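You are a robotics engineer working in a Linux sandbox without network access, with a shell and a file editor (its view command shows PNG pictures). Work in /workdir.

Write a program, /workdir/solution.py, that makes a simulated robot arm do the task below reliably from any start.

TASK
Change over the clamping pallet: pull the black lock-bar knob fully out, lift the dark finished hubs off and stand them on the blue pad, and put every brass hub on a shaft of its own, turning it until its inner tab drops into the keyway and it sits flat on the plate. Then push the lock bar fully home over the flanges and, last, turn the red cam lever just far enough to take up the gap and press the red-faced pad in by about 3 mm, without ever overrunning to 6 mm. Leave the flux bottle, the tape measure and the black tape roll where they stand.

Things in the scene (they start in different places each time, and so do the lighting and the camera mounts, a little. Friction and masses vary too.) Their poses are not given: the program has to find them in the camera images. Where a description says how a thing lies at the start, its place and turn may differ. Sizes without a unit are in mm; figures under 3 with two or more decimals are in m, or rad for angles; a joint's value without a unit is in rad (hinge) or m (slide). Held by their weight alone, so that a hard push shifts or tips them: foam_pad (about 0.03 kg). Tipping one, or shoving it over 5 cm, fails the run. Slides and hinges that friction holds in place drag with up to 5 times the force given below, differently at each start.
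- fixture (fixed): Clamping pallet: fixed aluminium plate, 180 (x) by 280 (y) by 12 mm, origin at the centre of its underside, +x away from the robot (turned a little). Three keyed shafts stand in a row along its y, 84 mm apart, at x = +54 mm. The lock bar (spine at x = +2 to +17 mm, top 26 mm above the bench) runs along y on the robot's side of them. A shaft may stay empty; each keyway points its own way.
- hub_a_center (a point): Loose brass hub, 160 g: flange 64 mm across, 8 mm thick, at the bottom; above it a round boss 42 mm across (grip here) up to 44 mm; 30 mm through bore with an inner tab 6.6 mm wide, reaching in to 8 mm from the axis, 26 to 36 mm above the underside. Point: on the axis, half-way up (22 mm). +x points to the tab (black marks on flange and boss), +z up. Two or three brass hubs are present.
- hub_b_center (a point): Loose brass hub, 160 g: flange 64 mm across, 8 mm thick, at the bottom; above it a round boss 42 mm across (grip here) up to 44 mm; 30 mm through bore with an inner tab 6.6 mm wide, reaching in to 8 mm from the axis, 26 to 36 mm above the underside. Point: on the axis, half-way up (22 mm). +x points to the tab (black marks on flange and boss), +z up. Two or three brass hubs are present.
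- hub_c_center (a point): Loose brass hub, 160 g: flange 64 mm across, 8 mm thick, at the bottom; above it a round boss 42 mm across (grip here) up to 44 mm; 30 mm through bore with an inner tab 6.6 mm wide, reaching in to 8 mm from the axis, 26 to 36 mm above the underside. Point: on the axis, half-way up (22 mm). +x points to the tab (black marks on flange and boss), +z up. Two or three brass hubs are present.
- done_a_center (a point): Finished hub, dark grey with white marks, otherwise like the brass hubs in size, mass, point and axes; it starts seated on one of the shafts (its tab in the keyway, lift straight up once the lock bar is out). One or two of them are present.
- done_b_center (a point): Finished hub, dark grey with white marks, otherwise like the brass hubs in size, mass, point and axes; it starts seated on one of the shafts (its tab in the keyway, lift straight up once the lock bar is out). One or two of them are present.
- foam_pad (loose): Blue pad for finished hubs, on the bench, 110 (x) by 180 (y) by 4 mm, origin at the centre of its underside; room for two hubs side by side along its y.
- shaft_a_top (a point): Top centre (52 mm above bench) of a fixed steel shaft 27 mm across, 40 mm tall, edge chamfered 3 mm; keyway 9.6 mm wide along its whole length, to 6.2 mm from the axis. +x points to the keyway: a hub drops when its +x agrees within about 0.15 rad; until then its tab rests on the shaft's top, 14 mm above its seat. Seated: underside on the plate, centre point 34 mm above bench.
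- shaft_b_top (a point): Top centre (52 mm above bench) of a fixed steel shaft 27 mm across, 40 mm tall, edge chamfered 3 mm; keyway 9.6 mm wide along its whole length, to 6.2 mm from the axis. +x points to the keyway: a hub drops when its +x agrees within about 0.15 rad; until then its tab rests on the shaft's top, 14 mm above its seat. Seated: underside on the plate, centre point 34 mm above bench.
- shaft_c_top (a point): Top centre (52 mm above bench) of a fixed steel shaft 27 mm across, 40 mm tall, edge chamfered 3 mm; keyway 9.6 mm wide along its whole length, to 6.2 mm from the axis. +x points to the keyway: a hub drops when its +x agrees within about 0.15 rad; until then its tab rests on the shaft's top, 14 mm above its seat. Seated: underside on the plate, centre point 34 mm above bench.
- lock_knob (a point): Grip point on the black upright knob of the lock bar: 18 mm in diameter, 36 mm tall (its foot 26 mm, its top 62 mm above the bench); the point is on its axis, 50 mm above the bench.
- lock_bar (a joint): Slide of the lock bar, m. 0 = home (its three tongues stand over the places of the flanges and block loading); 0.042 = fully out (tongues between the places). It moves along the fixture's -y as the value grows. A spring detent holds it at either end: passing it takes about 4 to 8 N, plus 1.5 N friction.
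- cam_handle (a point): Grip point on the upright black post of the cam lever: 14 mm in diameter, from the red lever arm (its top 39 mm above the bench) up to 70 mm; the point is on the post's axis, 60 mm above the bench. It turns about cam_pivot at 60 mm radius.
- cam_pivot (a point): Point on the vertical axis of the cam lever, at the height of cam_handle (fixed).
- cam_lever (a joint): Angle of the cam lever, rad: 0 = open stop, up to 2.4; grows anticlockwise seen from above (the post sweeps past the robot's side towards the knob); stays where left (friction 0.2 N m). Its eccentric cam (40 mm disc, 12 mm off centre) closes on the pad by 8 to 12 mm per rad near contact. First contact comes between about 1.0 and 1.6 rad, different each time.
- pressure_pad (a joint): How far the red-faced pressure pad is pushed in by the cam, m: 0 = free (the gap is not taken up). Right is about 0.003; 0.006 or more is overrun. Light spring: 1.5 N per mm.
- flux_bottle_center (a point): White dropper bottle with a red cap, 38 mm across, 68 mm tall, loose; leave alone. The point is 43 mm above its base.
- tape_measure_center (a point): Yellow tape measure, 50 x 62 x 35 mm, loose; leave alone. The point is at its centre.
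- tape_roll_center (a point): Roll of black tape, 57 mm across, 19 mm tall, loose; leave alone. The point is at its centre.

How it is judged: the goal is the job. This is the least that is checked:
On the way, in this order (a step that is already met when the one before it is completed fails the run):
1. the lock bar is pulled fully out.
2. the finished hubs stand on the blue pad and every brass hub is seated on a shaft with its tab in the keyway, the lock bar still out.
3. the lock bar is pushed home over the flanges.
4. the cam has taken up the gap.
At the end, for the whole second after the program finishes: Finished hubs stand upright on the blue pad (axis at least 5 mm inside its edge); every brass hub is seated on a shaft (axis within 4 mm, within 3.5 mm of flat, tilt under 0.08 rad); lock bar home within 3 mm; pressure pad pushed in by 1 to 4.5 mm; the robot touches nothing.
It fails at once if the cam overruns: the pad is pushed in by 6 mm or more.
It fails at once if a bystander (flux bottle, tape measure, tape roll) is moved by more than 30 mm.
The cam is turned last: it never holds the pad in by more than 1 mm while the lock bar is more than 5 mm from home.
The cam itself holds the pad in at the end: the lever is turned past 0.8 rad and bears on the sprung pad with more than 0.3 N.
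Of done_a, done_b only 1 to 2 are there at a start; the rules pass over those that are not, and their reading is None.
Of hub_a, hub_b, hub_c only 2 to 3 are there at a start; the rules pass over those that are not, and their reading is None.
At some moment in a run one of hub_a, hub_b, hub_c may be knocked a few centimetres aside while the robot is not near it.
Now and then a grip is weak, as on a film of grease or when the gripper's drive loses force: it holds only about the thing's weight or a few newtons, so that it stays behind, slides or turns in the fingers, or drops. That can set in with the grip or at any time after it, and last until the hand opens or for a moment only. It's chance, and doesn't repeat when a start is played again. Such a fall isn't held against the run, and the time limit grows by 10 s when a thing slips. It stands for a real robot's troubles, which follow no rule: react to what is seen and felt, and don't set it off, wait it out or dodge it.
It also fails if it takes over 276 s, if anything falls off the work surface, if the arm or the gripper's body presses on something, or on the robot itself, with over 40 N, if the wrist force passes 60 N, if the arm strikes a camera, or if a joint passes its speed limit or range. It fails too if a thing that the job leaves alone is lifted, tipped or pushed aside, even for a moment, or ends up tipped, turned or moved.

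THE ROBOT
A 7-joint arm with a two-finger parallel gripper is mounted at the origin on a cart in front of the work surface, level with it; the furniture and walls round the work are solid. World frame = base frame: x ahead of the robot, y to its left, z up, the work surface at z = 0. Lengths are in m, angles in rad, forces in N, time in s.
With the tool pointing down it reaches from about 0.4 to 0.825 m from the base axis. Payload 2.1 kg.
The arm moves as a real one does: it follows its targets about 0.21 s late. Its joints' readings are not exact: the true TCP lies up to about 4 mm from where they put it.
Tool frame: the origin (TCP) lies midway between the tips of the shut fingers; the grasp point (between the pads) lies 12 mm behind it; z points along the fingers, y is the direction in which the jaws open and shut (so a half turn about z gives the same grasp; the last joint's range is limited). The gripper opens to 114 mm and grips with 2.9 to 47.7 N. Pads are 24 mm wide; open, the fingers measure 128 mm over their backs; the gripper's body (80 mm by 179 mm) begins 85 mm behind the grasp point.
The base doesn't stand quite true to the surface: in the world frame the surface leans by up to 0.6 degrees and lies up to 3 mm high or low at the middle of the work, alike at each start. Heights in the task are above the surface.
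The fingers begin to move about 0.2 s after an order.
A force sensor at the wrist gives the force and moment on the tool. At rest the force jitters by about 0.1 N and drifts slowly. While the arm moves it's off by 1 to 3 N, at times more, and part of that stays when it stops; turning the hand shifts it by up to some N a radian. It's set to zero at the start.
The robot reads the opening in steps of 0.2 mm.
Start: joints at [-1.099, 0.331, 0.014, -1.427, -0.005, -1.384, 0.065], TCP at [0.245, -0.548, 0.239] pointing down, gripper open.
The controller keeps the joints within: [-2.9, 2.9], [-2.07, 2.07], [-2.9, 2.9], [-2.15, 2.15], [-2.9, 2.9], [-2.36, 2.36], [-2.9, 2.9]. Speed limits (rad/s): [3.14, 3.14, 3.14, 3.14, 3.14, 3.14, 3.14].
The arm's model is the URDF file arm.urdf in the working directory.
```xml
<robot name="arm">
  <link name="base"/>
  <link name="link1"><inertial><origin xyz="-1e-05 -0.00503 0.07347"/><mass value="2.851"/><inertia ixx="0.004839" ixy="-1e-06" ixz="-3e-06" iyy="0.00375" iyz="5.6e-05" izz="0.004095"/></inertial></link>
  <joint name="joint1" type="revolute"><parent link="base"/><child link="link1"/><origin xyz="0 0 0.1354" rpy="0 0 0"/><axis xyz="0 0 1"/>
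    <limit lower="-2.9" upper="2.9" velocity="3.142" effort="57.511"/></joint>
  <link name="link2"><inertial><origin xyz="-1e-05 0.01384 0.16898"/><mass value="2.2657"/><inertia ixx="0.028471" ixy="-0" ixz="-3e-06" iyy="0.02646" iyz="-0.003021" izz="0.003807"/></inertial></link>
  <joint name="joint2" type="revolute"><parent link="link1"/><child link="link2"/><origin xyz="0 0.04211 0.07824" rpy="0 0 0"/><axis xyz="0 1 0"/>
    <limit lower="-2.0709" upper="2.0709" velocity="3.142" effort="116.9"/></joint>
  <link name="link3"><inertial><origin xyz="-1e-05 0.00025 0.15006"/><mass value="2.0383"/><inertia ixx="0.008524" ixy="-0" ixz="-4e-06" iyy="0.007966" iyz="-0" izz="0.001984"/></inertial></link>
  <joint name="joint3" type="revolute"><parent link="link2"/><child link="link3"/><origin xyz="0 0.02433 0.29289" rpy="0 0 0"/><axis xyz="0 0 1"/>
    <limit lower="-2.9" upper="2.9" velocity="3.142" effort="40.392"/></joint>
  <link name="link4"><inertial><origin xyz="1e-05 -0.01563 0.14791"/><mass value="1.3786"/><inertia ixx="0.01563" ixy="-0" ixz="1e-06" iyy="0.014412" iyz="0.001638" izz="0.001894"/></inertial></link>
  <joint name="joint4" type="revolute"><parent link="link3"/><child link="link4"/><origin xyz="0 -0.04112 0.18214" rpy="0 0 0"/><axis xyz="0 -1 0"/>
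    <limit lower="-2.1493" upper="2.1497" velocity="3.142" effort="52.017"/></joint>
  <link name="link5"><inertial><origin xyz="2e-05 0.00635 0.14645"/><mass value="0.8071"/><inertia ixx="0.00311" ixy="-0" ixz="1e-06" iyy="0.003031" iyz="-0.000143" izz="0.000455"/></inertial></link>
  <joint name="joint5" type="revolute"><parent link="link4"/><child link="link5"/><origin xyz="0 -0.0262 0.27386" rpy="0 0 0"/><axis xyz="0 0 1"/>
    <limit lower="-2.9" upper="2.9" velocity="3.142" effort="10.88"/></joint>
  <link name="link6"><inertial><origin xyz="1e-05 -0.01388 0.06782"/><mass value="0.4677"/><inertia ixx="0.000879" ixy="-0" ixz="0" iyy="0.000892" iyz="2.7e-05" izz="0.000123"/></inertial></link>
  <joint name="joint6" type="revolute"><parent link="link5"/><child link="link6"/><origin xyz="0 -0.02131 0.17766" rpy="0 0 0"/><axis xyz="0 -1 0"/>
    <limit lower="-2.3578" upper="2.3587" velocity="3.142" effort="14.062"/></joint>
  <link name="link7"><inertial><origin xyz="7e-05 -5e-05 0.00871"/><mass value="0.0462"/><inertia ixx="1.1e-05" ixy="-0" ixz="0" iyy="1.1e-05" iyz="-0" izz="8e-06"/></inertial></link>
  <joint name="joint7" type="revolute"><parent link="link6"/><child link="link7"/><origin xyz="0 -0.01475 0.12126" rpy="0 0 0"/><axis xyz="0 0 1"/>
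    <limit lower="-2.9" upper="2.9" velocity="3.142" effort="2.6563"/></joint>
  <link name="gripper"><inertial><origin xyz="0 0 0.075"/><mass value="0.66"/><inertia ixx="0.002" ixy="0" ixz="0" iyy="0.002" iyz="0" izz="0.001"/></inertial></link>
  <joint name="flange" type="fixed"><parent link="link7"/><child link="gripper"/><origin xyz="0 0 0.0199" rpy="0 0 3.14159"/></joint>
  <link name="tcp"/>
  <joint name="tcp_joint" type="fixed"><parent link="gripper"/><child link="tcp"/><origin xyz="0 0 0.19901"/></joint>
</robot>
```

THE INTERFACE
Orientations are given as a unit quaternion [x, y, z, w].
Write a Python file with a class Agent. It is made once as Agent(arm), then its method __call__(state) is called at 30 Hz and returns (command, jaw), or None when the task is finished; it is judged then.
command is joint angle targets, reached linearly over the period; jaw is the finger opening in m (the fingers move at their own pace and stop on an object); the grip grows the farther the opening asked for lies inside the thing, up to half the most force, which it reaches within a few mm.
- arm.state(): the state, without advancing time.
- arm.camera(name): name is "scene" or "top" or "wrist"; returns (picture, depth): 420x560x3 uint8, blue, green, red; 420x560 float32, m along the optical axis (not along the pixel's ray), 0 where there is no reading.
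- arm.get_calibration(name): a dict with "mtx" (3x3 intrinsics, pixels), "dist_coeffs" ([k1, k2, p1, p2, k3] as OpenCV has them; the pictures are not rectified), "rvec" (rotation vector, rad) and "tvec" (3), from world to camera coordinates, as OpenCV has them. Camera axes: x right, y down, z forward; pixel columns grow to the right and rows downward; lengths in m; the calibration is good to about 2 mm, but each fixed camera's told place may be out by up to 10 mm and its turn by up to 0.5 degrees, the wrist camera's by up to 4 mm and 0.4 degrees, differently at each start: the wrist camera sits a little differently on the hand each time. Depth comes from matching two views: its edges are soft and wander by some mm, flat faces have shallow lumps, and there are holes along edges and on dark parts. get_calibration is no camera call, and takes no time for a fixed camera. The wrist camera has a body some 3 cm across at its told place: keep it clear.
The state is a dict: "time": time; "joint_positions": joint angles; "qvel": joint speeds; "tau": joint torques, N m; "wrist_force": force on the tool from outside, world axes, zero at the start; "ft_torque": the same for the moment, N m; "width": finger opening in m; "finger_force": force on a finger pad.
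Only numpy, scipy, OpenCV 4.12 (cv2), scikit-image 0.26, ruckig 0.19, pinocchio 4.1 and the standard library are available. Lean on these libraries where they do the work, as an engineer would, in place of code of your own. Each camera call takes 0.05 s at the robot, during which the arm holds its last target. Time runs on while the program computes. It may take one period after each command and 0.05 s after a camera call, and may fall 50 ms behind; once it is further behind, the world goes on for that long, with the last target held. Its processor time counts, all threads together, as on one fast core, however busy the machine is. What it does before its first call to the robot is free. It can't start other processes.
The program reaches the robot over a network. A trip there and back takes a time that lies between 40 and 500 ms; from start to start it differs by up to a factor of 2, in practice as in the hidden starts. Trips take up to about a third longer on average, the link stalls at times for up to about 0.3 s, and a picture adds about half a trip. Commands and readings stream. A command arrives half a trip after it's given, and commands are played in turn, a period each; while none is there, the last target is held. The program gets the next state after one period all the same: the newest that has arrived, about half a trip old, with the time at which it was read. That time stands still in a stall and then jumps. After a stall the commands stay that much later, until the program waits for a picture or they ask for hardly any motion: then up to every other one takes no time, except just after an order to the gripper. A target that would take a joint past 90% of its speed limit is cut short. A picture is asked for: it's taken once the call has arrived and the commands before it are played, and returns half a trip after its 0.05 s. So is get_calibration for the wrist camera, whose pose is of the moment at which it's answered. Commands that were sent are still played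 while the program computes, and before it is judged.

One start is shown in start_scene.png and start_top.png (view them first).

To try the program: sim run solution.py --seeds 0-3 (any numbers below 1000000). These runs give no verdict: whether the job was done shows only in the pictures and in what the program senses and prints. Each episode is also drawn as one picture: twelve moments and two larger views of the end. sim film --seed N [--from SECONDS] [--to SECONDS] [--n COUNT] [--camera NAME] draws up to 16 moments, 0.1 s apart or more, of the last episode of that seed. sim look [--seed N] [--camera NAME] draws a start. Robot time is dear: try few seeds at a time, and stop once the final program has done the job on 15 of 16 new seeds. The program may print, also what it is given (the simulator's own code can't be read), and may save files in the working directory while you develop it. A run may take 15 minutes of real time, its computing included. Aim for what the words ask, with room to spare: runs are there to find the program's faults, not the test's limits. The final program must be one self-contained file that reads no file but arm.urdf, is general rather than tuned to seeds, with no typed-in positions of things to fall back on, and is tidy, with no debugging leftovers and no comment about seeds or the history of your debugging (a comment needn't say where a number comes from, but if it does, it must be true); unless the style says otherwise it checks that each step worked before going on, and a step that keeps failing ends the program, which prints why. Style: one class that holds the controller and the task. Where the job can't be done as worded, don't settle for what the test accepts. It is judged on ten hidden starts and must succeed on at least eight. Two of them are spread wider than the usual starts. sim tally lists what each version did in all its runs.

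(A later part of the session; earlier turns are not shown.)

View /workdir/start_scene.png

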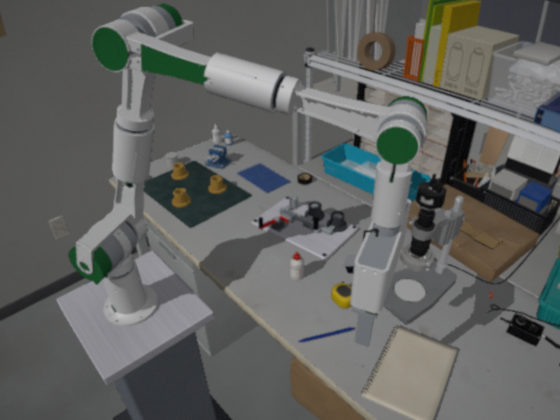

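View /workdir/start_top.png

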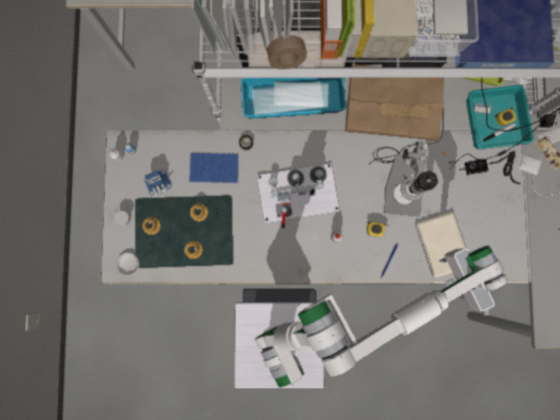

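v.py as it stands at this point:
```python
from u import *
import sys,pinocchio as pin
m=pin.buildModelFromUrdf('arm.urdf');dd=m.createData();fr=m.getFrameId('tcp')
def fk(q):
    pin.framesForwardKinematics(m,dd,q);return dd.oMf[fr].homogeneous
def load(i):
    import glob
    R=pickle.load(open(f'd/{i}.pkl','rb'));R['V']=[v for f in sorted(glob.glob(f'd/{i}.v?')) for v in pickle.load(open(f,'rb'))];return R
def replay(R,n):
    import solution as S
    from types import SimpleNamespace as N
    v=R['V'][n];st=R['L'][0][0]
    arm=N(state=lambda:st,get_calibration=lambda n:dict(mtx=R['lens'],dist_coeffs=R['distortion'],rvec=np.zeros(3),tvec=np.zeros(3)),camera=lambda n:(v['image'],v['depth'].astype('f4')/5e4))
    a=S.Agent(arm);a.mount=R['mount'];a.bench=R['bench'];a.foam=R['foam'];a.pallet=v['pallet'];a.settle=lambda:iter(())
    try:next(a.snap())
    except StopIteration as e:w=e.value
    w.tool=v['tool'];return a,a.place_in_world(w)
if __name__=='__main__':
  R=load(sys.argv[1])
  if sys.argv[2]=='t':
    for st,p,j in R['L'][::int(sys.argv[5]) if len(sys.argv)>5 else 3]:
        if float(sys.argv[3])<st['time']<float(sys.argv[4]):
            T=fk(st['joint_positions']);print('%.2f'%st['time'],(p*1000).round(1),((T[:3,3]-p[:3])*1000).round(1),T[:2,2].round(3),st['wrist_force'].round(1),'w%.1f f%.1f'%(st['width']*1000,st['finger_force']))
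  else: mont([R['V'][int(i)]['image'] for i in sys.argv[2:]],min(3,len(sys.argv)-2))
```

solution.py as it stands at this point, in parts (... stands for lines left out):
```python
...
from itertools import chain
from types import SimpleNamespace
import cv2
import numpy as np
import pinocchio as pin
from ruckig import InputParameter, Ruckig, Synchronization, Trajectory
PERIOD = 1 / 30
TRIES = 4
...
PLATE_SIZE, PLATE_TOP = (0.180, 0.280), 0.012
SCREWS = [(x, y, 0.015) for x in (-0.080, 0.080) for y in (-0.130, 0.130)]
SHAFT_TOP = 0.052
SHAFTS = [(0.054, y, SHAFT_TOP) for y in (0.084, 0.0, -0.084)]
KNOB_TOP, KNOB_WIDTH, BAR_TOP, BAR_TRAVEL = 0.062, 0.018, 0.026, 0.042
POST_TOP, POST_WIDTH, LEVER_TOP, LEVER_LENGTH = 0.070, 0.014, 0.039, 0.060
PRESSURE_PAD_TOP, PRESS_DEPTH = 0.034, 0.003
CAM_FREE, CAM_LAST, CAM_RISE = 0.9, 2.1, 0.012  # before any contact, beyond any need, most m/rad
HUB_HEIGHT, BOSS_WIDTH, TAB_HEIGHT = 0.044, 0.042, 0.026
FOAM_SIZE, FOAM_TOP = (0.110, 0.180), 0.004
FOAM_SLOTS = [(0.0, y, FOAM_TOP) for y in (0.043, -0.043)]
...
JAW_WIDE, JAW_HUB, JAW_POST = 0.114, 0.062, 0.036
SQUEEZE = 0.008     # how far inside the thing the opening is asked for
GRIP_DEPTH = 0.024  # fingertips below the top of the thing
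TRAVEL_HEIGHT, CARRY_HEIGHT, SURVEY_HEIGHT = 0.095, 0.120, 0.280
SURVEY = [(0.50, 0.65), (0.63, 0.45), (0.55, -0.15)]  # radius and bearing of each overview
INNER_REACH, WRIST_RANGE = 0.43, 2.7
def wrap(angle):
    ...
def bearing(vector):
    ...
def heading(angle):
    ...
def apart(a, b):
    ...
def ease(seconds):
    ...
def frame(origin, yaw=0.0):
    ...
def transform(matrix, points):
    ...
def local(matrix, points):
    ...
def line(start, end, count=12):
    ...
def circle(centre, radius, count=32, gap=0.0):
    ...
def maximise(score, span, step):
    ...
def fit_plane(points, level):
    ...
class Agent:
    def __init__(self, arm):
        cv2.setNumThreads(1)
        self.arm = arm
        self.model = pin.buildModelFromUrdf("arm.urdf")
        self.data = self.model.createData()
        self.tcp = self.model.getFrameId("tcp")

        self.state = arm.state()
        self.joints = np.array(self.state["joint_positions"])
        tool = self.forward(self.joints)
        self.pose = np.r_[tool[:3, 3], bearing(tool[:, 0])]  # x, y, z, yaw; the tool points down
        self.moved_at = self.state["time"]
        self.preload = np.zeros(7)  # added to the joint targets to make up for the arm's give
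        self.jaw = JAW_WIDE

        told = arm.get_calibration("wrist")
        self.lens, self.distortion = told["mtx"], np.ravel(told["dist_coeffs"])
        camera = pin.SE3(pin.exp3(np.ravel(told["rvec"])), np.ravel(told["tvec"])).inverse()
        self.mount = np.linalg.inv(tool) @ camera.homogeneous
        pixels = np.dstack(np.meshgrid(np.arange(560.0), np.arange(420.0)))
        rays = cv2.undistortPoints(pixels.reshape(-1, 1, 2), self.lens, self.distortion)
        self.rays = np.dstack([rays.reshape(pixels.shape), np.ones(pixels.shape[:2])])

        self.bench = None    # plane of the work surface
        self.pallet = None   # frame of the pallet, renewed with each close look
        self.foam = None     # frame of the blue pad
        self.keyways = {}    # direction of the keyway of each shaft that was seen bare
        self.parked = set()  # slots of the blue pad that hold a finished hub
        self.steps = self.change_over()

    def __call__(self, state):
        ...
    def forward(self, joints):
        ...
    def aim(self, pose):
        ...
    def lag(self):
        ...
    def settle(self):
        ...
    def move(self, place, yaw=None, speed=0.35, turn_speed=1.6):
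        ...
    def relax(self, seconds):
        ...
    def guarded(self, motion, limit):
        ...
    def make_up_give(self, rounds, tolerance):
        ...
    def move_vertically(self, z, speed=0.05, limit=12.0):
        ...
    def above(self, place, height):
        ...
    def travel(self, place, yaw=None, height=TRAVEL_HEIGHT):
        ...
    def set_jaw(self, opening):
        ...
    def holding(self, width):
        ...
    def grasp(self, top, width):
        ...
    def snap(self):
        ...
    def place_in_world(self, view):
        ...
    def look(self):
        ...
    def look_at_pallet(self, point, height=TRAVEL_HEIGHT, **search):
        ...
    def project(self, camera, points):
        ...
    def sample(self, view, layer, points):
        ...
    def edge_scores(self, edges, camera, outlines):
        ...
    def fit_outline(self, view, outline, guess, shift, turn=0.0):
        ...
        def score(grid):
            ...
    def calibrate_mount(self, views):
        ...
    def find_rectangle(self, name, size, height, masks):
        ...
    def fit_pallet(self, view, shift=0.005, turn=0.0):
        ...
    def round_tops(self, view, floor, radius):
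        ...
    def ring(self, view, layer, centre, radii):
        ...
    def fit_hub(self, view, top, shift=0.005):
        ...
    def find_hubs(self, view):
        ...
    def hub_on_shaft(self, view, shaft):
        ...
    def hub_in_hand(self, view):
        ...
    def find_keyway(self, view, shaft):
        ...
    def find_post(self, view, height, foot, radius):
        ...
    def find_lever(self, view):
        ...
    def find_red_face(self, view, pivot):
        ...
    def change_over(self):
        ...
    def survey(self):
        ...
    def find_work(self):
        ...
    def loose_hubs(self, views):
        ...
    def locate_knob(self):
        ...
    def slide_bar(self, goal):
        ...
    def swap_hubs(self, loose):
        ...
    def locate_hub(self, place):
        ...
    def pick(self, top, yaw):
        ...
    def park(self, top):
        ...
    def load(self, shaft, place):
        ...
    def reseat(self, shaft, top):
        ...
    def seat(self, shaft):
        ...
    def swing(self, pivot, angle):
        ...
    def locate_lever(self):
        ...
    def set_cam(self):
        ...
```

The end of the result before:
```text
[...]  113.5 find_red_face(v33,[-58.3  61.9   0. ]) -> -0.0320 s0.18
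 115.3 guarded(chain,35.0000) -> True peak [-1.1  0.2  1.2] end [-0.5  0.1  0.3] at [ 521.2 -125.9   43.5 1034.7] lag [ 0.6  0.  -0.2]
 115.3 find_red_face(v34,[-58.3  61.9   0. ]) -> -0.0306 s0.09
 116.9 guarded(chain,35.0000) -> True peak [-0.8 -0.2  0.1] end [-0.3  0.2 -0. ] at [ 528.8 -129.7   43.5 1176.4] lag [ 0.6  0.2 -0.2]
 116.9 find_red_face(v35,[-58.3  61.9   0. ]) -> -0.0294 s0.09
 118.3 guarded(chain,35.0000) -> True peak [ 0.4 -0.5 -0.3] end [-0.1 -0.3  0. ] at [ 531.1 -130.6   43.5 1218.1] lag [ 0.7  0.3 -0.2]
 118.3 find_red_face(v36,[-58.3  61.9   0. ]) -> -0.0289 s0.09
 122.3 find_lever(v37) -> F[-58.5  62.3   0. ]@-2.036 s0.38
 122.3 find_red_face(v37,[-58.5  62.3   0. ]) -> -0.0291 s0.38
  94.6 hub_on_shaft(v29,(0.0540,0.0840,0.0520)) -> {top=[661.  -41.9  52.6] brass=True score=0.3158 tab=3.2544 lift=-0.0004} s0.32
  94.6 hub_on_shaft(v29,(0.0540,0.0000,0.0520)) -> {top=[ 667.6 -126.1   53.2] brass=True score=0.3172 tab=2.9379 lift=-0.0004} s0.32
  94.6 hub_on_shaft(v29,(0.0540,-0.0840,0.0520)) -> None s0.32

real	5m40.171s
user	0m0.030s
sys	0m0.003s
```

```bash
cd /workdir; cat > a4.py <<'E'
from v import *
from solution import *
O=[]
for i in sys.argv[1:]:
    R=load(i);print(i,R['lens'][0],R['distortion'][0])
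    for n in(4,5,7,8,len(R['V'])-2,len(R['V'])-1):
        a,w=replay(R,n)
        if n==4:a.pallet=R['V'][5]['pallet']
        a.fit_pallet(w);o=[]
        for s in SCREWS:
            f,sc=a.fit_outline(w,np.vstack([circle((0,0,0),r,12) for r in(.0055,.003)]),a.pallet@frame(s),.006)
            o.append(str(((local(a.pallet,f[:3,3])-s)[:2]*1000).round(1)) if sc>.25 else '-')
        print(' ',n,*o)
        if n>8:
            g=np.dstack(np.meshgrid(np.arange(.02,-.08,-.00022),np.arange(.1,0,-.00022),[.035],indexing='ij'))
            im=a.sample(w,w.image,transform(a.pallet,g)).astype('u1')
            px=lambda x,y:(round((100-y)/.22),round((20-x)/.22))
            for p in((1,78),(1,34),(-19,78),(-19,34)):cv2.circle(im,px(*p),1,(0,255,0),-1)
            O.append(im)
mont(O,4)
E
python3 a4.py 65527 53923 48585 57840; grep -E "guarded" d/57840.txt | cut -c1-130 | sed -n 4,24p
```

View /workdir/m.png

```text
65527 [362.0606   0.     278.0471] -0.05036989061839762
  4 [-0.   0.1] [ 0.3 -0.3] [-0.   0.2] [-0.1 -0.3]
  5 [0.2 0.1] [-0.  -0.1] [-0.1 -0. ] -
  7 [0.5 0.1] [-0.1  0. ] [-0.4  0.4] -
  8 [-0.2  0.1] [ 0.5 -0.2] [-0.2  0.2] [ 0.  -0.6]
  36 - [0. 0.] - -
  37 [0.1 0.1] [ 0.  -0.2] - -
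53923 [362.0606   0.     278.0471] -0.05036989061839762
  4 [-0.  -0.1] [-0.2  0.2] [-0.1  0.1] [0.1 0.1]
  5 [-0. -0.] [0.1 0.1] [-0.3  0.1] [-0.6 -2.3]
  7 - [-0.1  0.2] [-0.3  0.1] [-0.7 -2.5]
  8 [0.2 0. ] [-0.   0.3] [-0.1 -0.1] [ 0.3 -0.2]
  36 - [-0.  0.] - -
  37 [-0.1 -0.2] [-0.   0.3] - -
48585 [362.0606   0.     278.0471] -0.05036989061839762
  4 [0.3 0.4] [-0.1  0.1] [-0.  -0.1] [0. 0.]
  5 [0.2 0.3] [0.  0.3] [-0.7  0.5] -
  7 - [-0.2  0.2] [ 0. -0.] -
  8 - [-0.2  0.2] [-0.7  0.7] [-0.1 -0.1]
  50 - [-0. -0.] - -
  51 [-0.   0.2] [-0.  -0.3] - -
57840 [362.0606   0.     278.0471] -0.05036989061839762
  4 [1.8 2.5] [ 1.3 -0.6] [-0.8  2.5] [-0.8 -0.7]
  5 [0.7 2.2] [ 0.2 -0.3] [-1.3  2.3] [-0.9 -0.1]
  7 - [0.6 0. ] [-1.1  2.7] [-0.8 -0. ]
  8 - [ 0.7 -0.3] [-1.   2.4] [-0.9 -0.8]
  41 - [0. 0.] - -
  42 [-0.2  2.5] [ 0.  -0.3] - -
  28.1 guarded(move,12.0000) -> True peak [ 0.  -1.1  0.9] end [-0.2 -0.6  0.3] at [ 679.9  -86.2   50.3 -123.2] lag [ 0.  -0.2 -0
  29.0 guarded(move,12.0000) -> True peak [-0.1 -0.   1.2] end [-0.2 -0.   0.6] at [ 679.9  -86.2   31.3 -123.2] lag [ 0.1 -0.  -0
  30.4 guarded(move,25.0000) -> True peak [ 2.6 -0.6 -2.4] end [ 0.4 -0.1 -2.1] at [ 679.9  -86.2   43.3 -123.2] lag [ 1.4 -0.1  1
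  32.0 guarded(move,25.0000) -> True peak [-1.8  0.3  1.1] end [-0.3 -0.3  0.6] at [ 679.9  -86.2  120.8 -123.2] lag [0.1 0.1 0.9]
  35.7 guarded(move,12.0000) -> True peak [-1.1  1.3 -1. ] end [ 0.1  0.1 -0.3] at [ 689.2  222.9   23.  -123.2] lag [-0.  -0.3 -1
  48.4 guarded(move,12.0000) -> True peak [1.1 1.6 1.2] end [1.1 1.2 0.3] at [497.5 220.9  37.9 931.6] lag [ 0.   0.  -0.6]
  49.3 guarded(move,12.0000) -> True peak [ 0.8 -0.8  0.6] end [ 0.1 -0.   0.1] at [497.5 220.9  18.9 931.6] lag [-0.   0.  -0.4]
  50.8 guarded(move,25.0000) -> True peak [-0.2  0.3 -3.1] end [ 0.  -0.6 -2.1] at [497.5 220.9  30.9 931.6] lag [0.  0.1 0.7]
  56.2 guarded(move,12.0000) -> True peak [-0.8  0.3  1.1] end [-0.4  0.   0.4] at [ 657.  -254.3   66.4 -149.4] lag [-0.3 -0.8 -0
  57.4 guarded(move,12.0000) -> True peak [-0.5  0.1  1.1] end [-0.1  0.1  0.5] at [ 657.  -254.3   42.4 -149.4] lag [-0.2 -0.5 -0
  58.1 guarded(move,12.0000) -> True peak [0.7 0.5 0.6] end [0.2 0.7 0.4] at [ 657.  -254.3   33.9 -149.4] lag [-0.1 -0.5 -0.6]
  70.1 guarded(move,12.0000) -> True peak [ 1.3 -0.1  0.4] end [ 0.6 -0.2  0.1] at [ 414.7  275.6   37.2 3289.5] lag [-0.   0.1 -0
  71.1 guarded(move,12.0000) -> True peak [ 0.2 -0.4  0.8] end [-0.2 -0.1 -0.1] at [ 414.7  275.6   18.2 3289.5] lag [-0.   0.1 -0
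  72.8 guarded(move,25.0000) -> True peak [ 0.1  0.4 -2.6] end [ 0.2  0.1 -1.4] at [ 414.7  275.6   30.2 3289.5] lag [0.7 0.7 0.1]
  79.3 guarded(move,12.0000) -> True peak [ 1.  -0.8 -1.1] end [ 0.4 -0.4 -0.6] at [ 668.7 -168.2   66.1 -292.5] lag [ 0.1  0.  -0
  80.3 guarded(move,12.0000) -> True peak [ 0.1 -0.8  0.6] end [-0.4 -0.6  0.3] at [ 668.7 -168.2   42.1 -292.5] lag [ 0.   0.1 -0
  81.0 guarded(move,12.0000) -> True peak [-0.6 -0.3 -0.2] end [-0.3  0.2 -0. ] at [ 668.7 -168.2   33.6 -292.5] lag [ 0.   0.1 -0
  91.3 guarded(move,12.0000) -> True peak [ 1.4 -1.2  0.4] end [ 0.7 -0.4  0.2] at [392.4 391.9  36.3 704.2] lag [ 0.1 -0.1 -0.5]
  92.2 guarded(move,12.0000) -> True peak [0.6 0.9 0.7] end [0.6 0.1 0. ] at [392.4 391.9  17.3 704.2] lag [ 0.1 -0.1 -0.6]
  93.8 guarded(move,25.0000) -> True peak [-0.2 -0.1 -3.1] end [ 0.1 -0.3 -2.1] at [392.4 391.9  29.3 704.2] lag [0.3 0.1 0.6]
  99.3 guarded(move,12.0000) -> True peak [ 0.4 -0.7  0.3] end [ 0.5 -0.5 -0.1] at [ 678.9  -87.4   65.6 -119.8] lag [-0.  -0.1 -0
```

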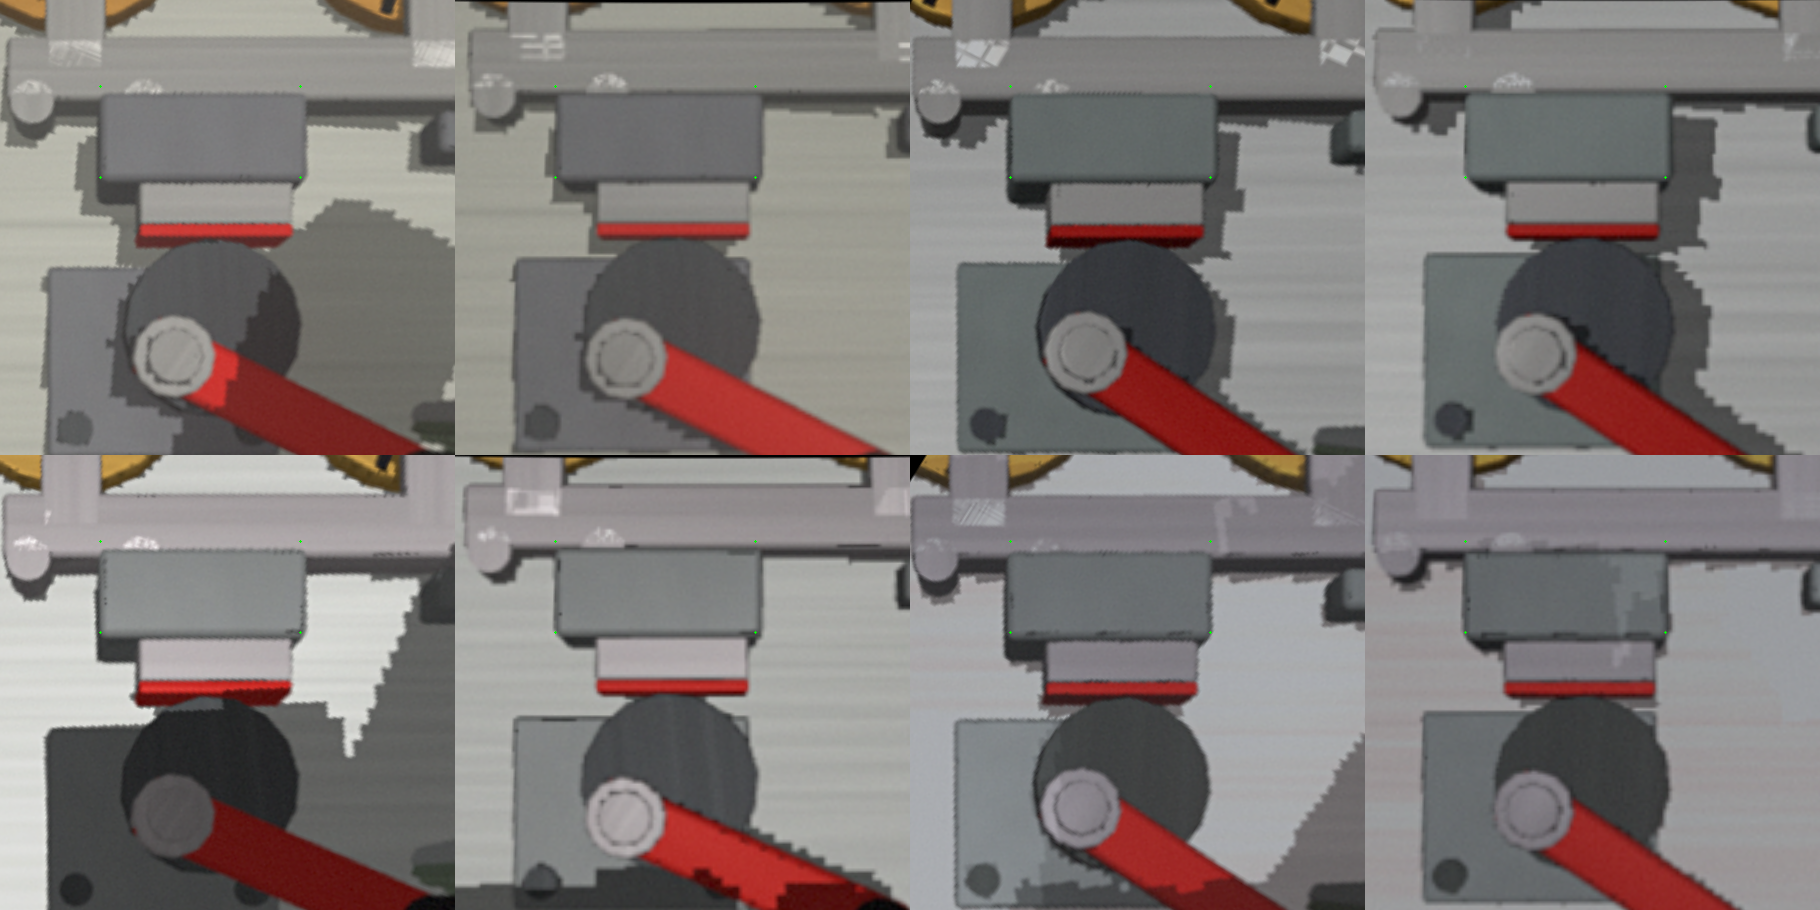

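```bash
cd /workdir; cat > a5.py <<'E'
from v import *
from solution import *
R=load('57840');a,w=replay(R,2)
free=cv2.erode(cv2.morphologyEx((w.depth>.25).astype('u1'),cv2.MORPH_CLOSE,np.ones((5,5))),np.ones((5,5)))
xs,ys=np.arange(.8,.2,-.002),np.arange(.7,-.45,-.002);g=np.dstack(np.meshgrid(xs,ys,[.044],indexing='ij'));O=[]
for S in ([(.5,.65,0),(.63,.45,0),(.55,-.15,0)],[(.43,.8,.8),(.65,.45,0),(.56,-.15,0)],[(.43,.25,.25),(.43,.85,.85),(.66,.4,0),(.58,-.15,0)]):
    c=0
    for r,b,y in S:
        w.camera=pin.SE3(pin.rpy.rpyToMatrix(np.pi,0.,float(y)),r*heading(b)+[0,0,.28]).homogeneous@a.mount
        c=c+cv2.erode((a.sample(w,free,g)>.5).astype('u1'),cv2.getStructuringElement(2,(25,25)))
    im=np.array([[0,0,200],[0,200,200],[0,160,0],[0,100,0],[0,60,0]],'u1')[c]
    im[::50]=0;im[:,::50]=0;cv2.circle(im,(350,400),200,(255,255,255));O.append(im)
mont(O,1)
E
python3 a5.py
```

View /workdir/m.png

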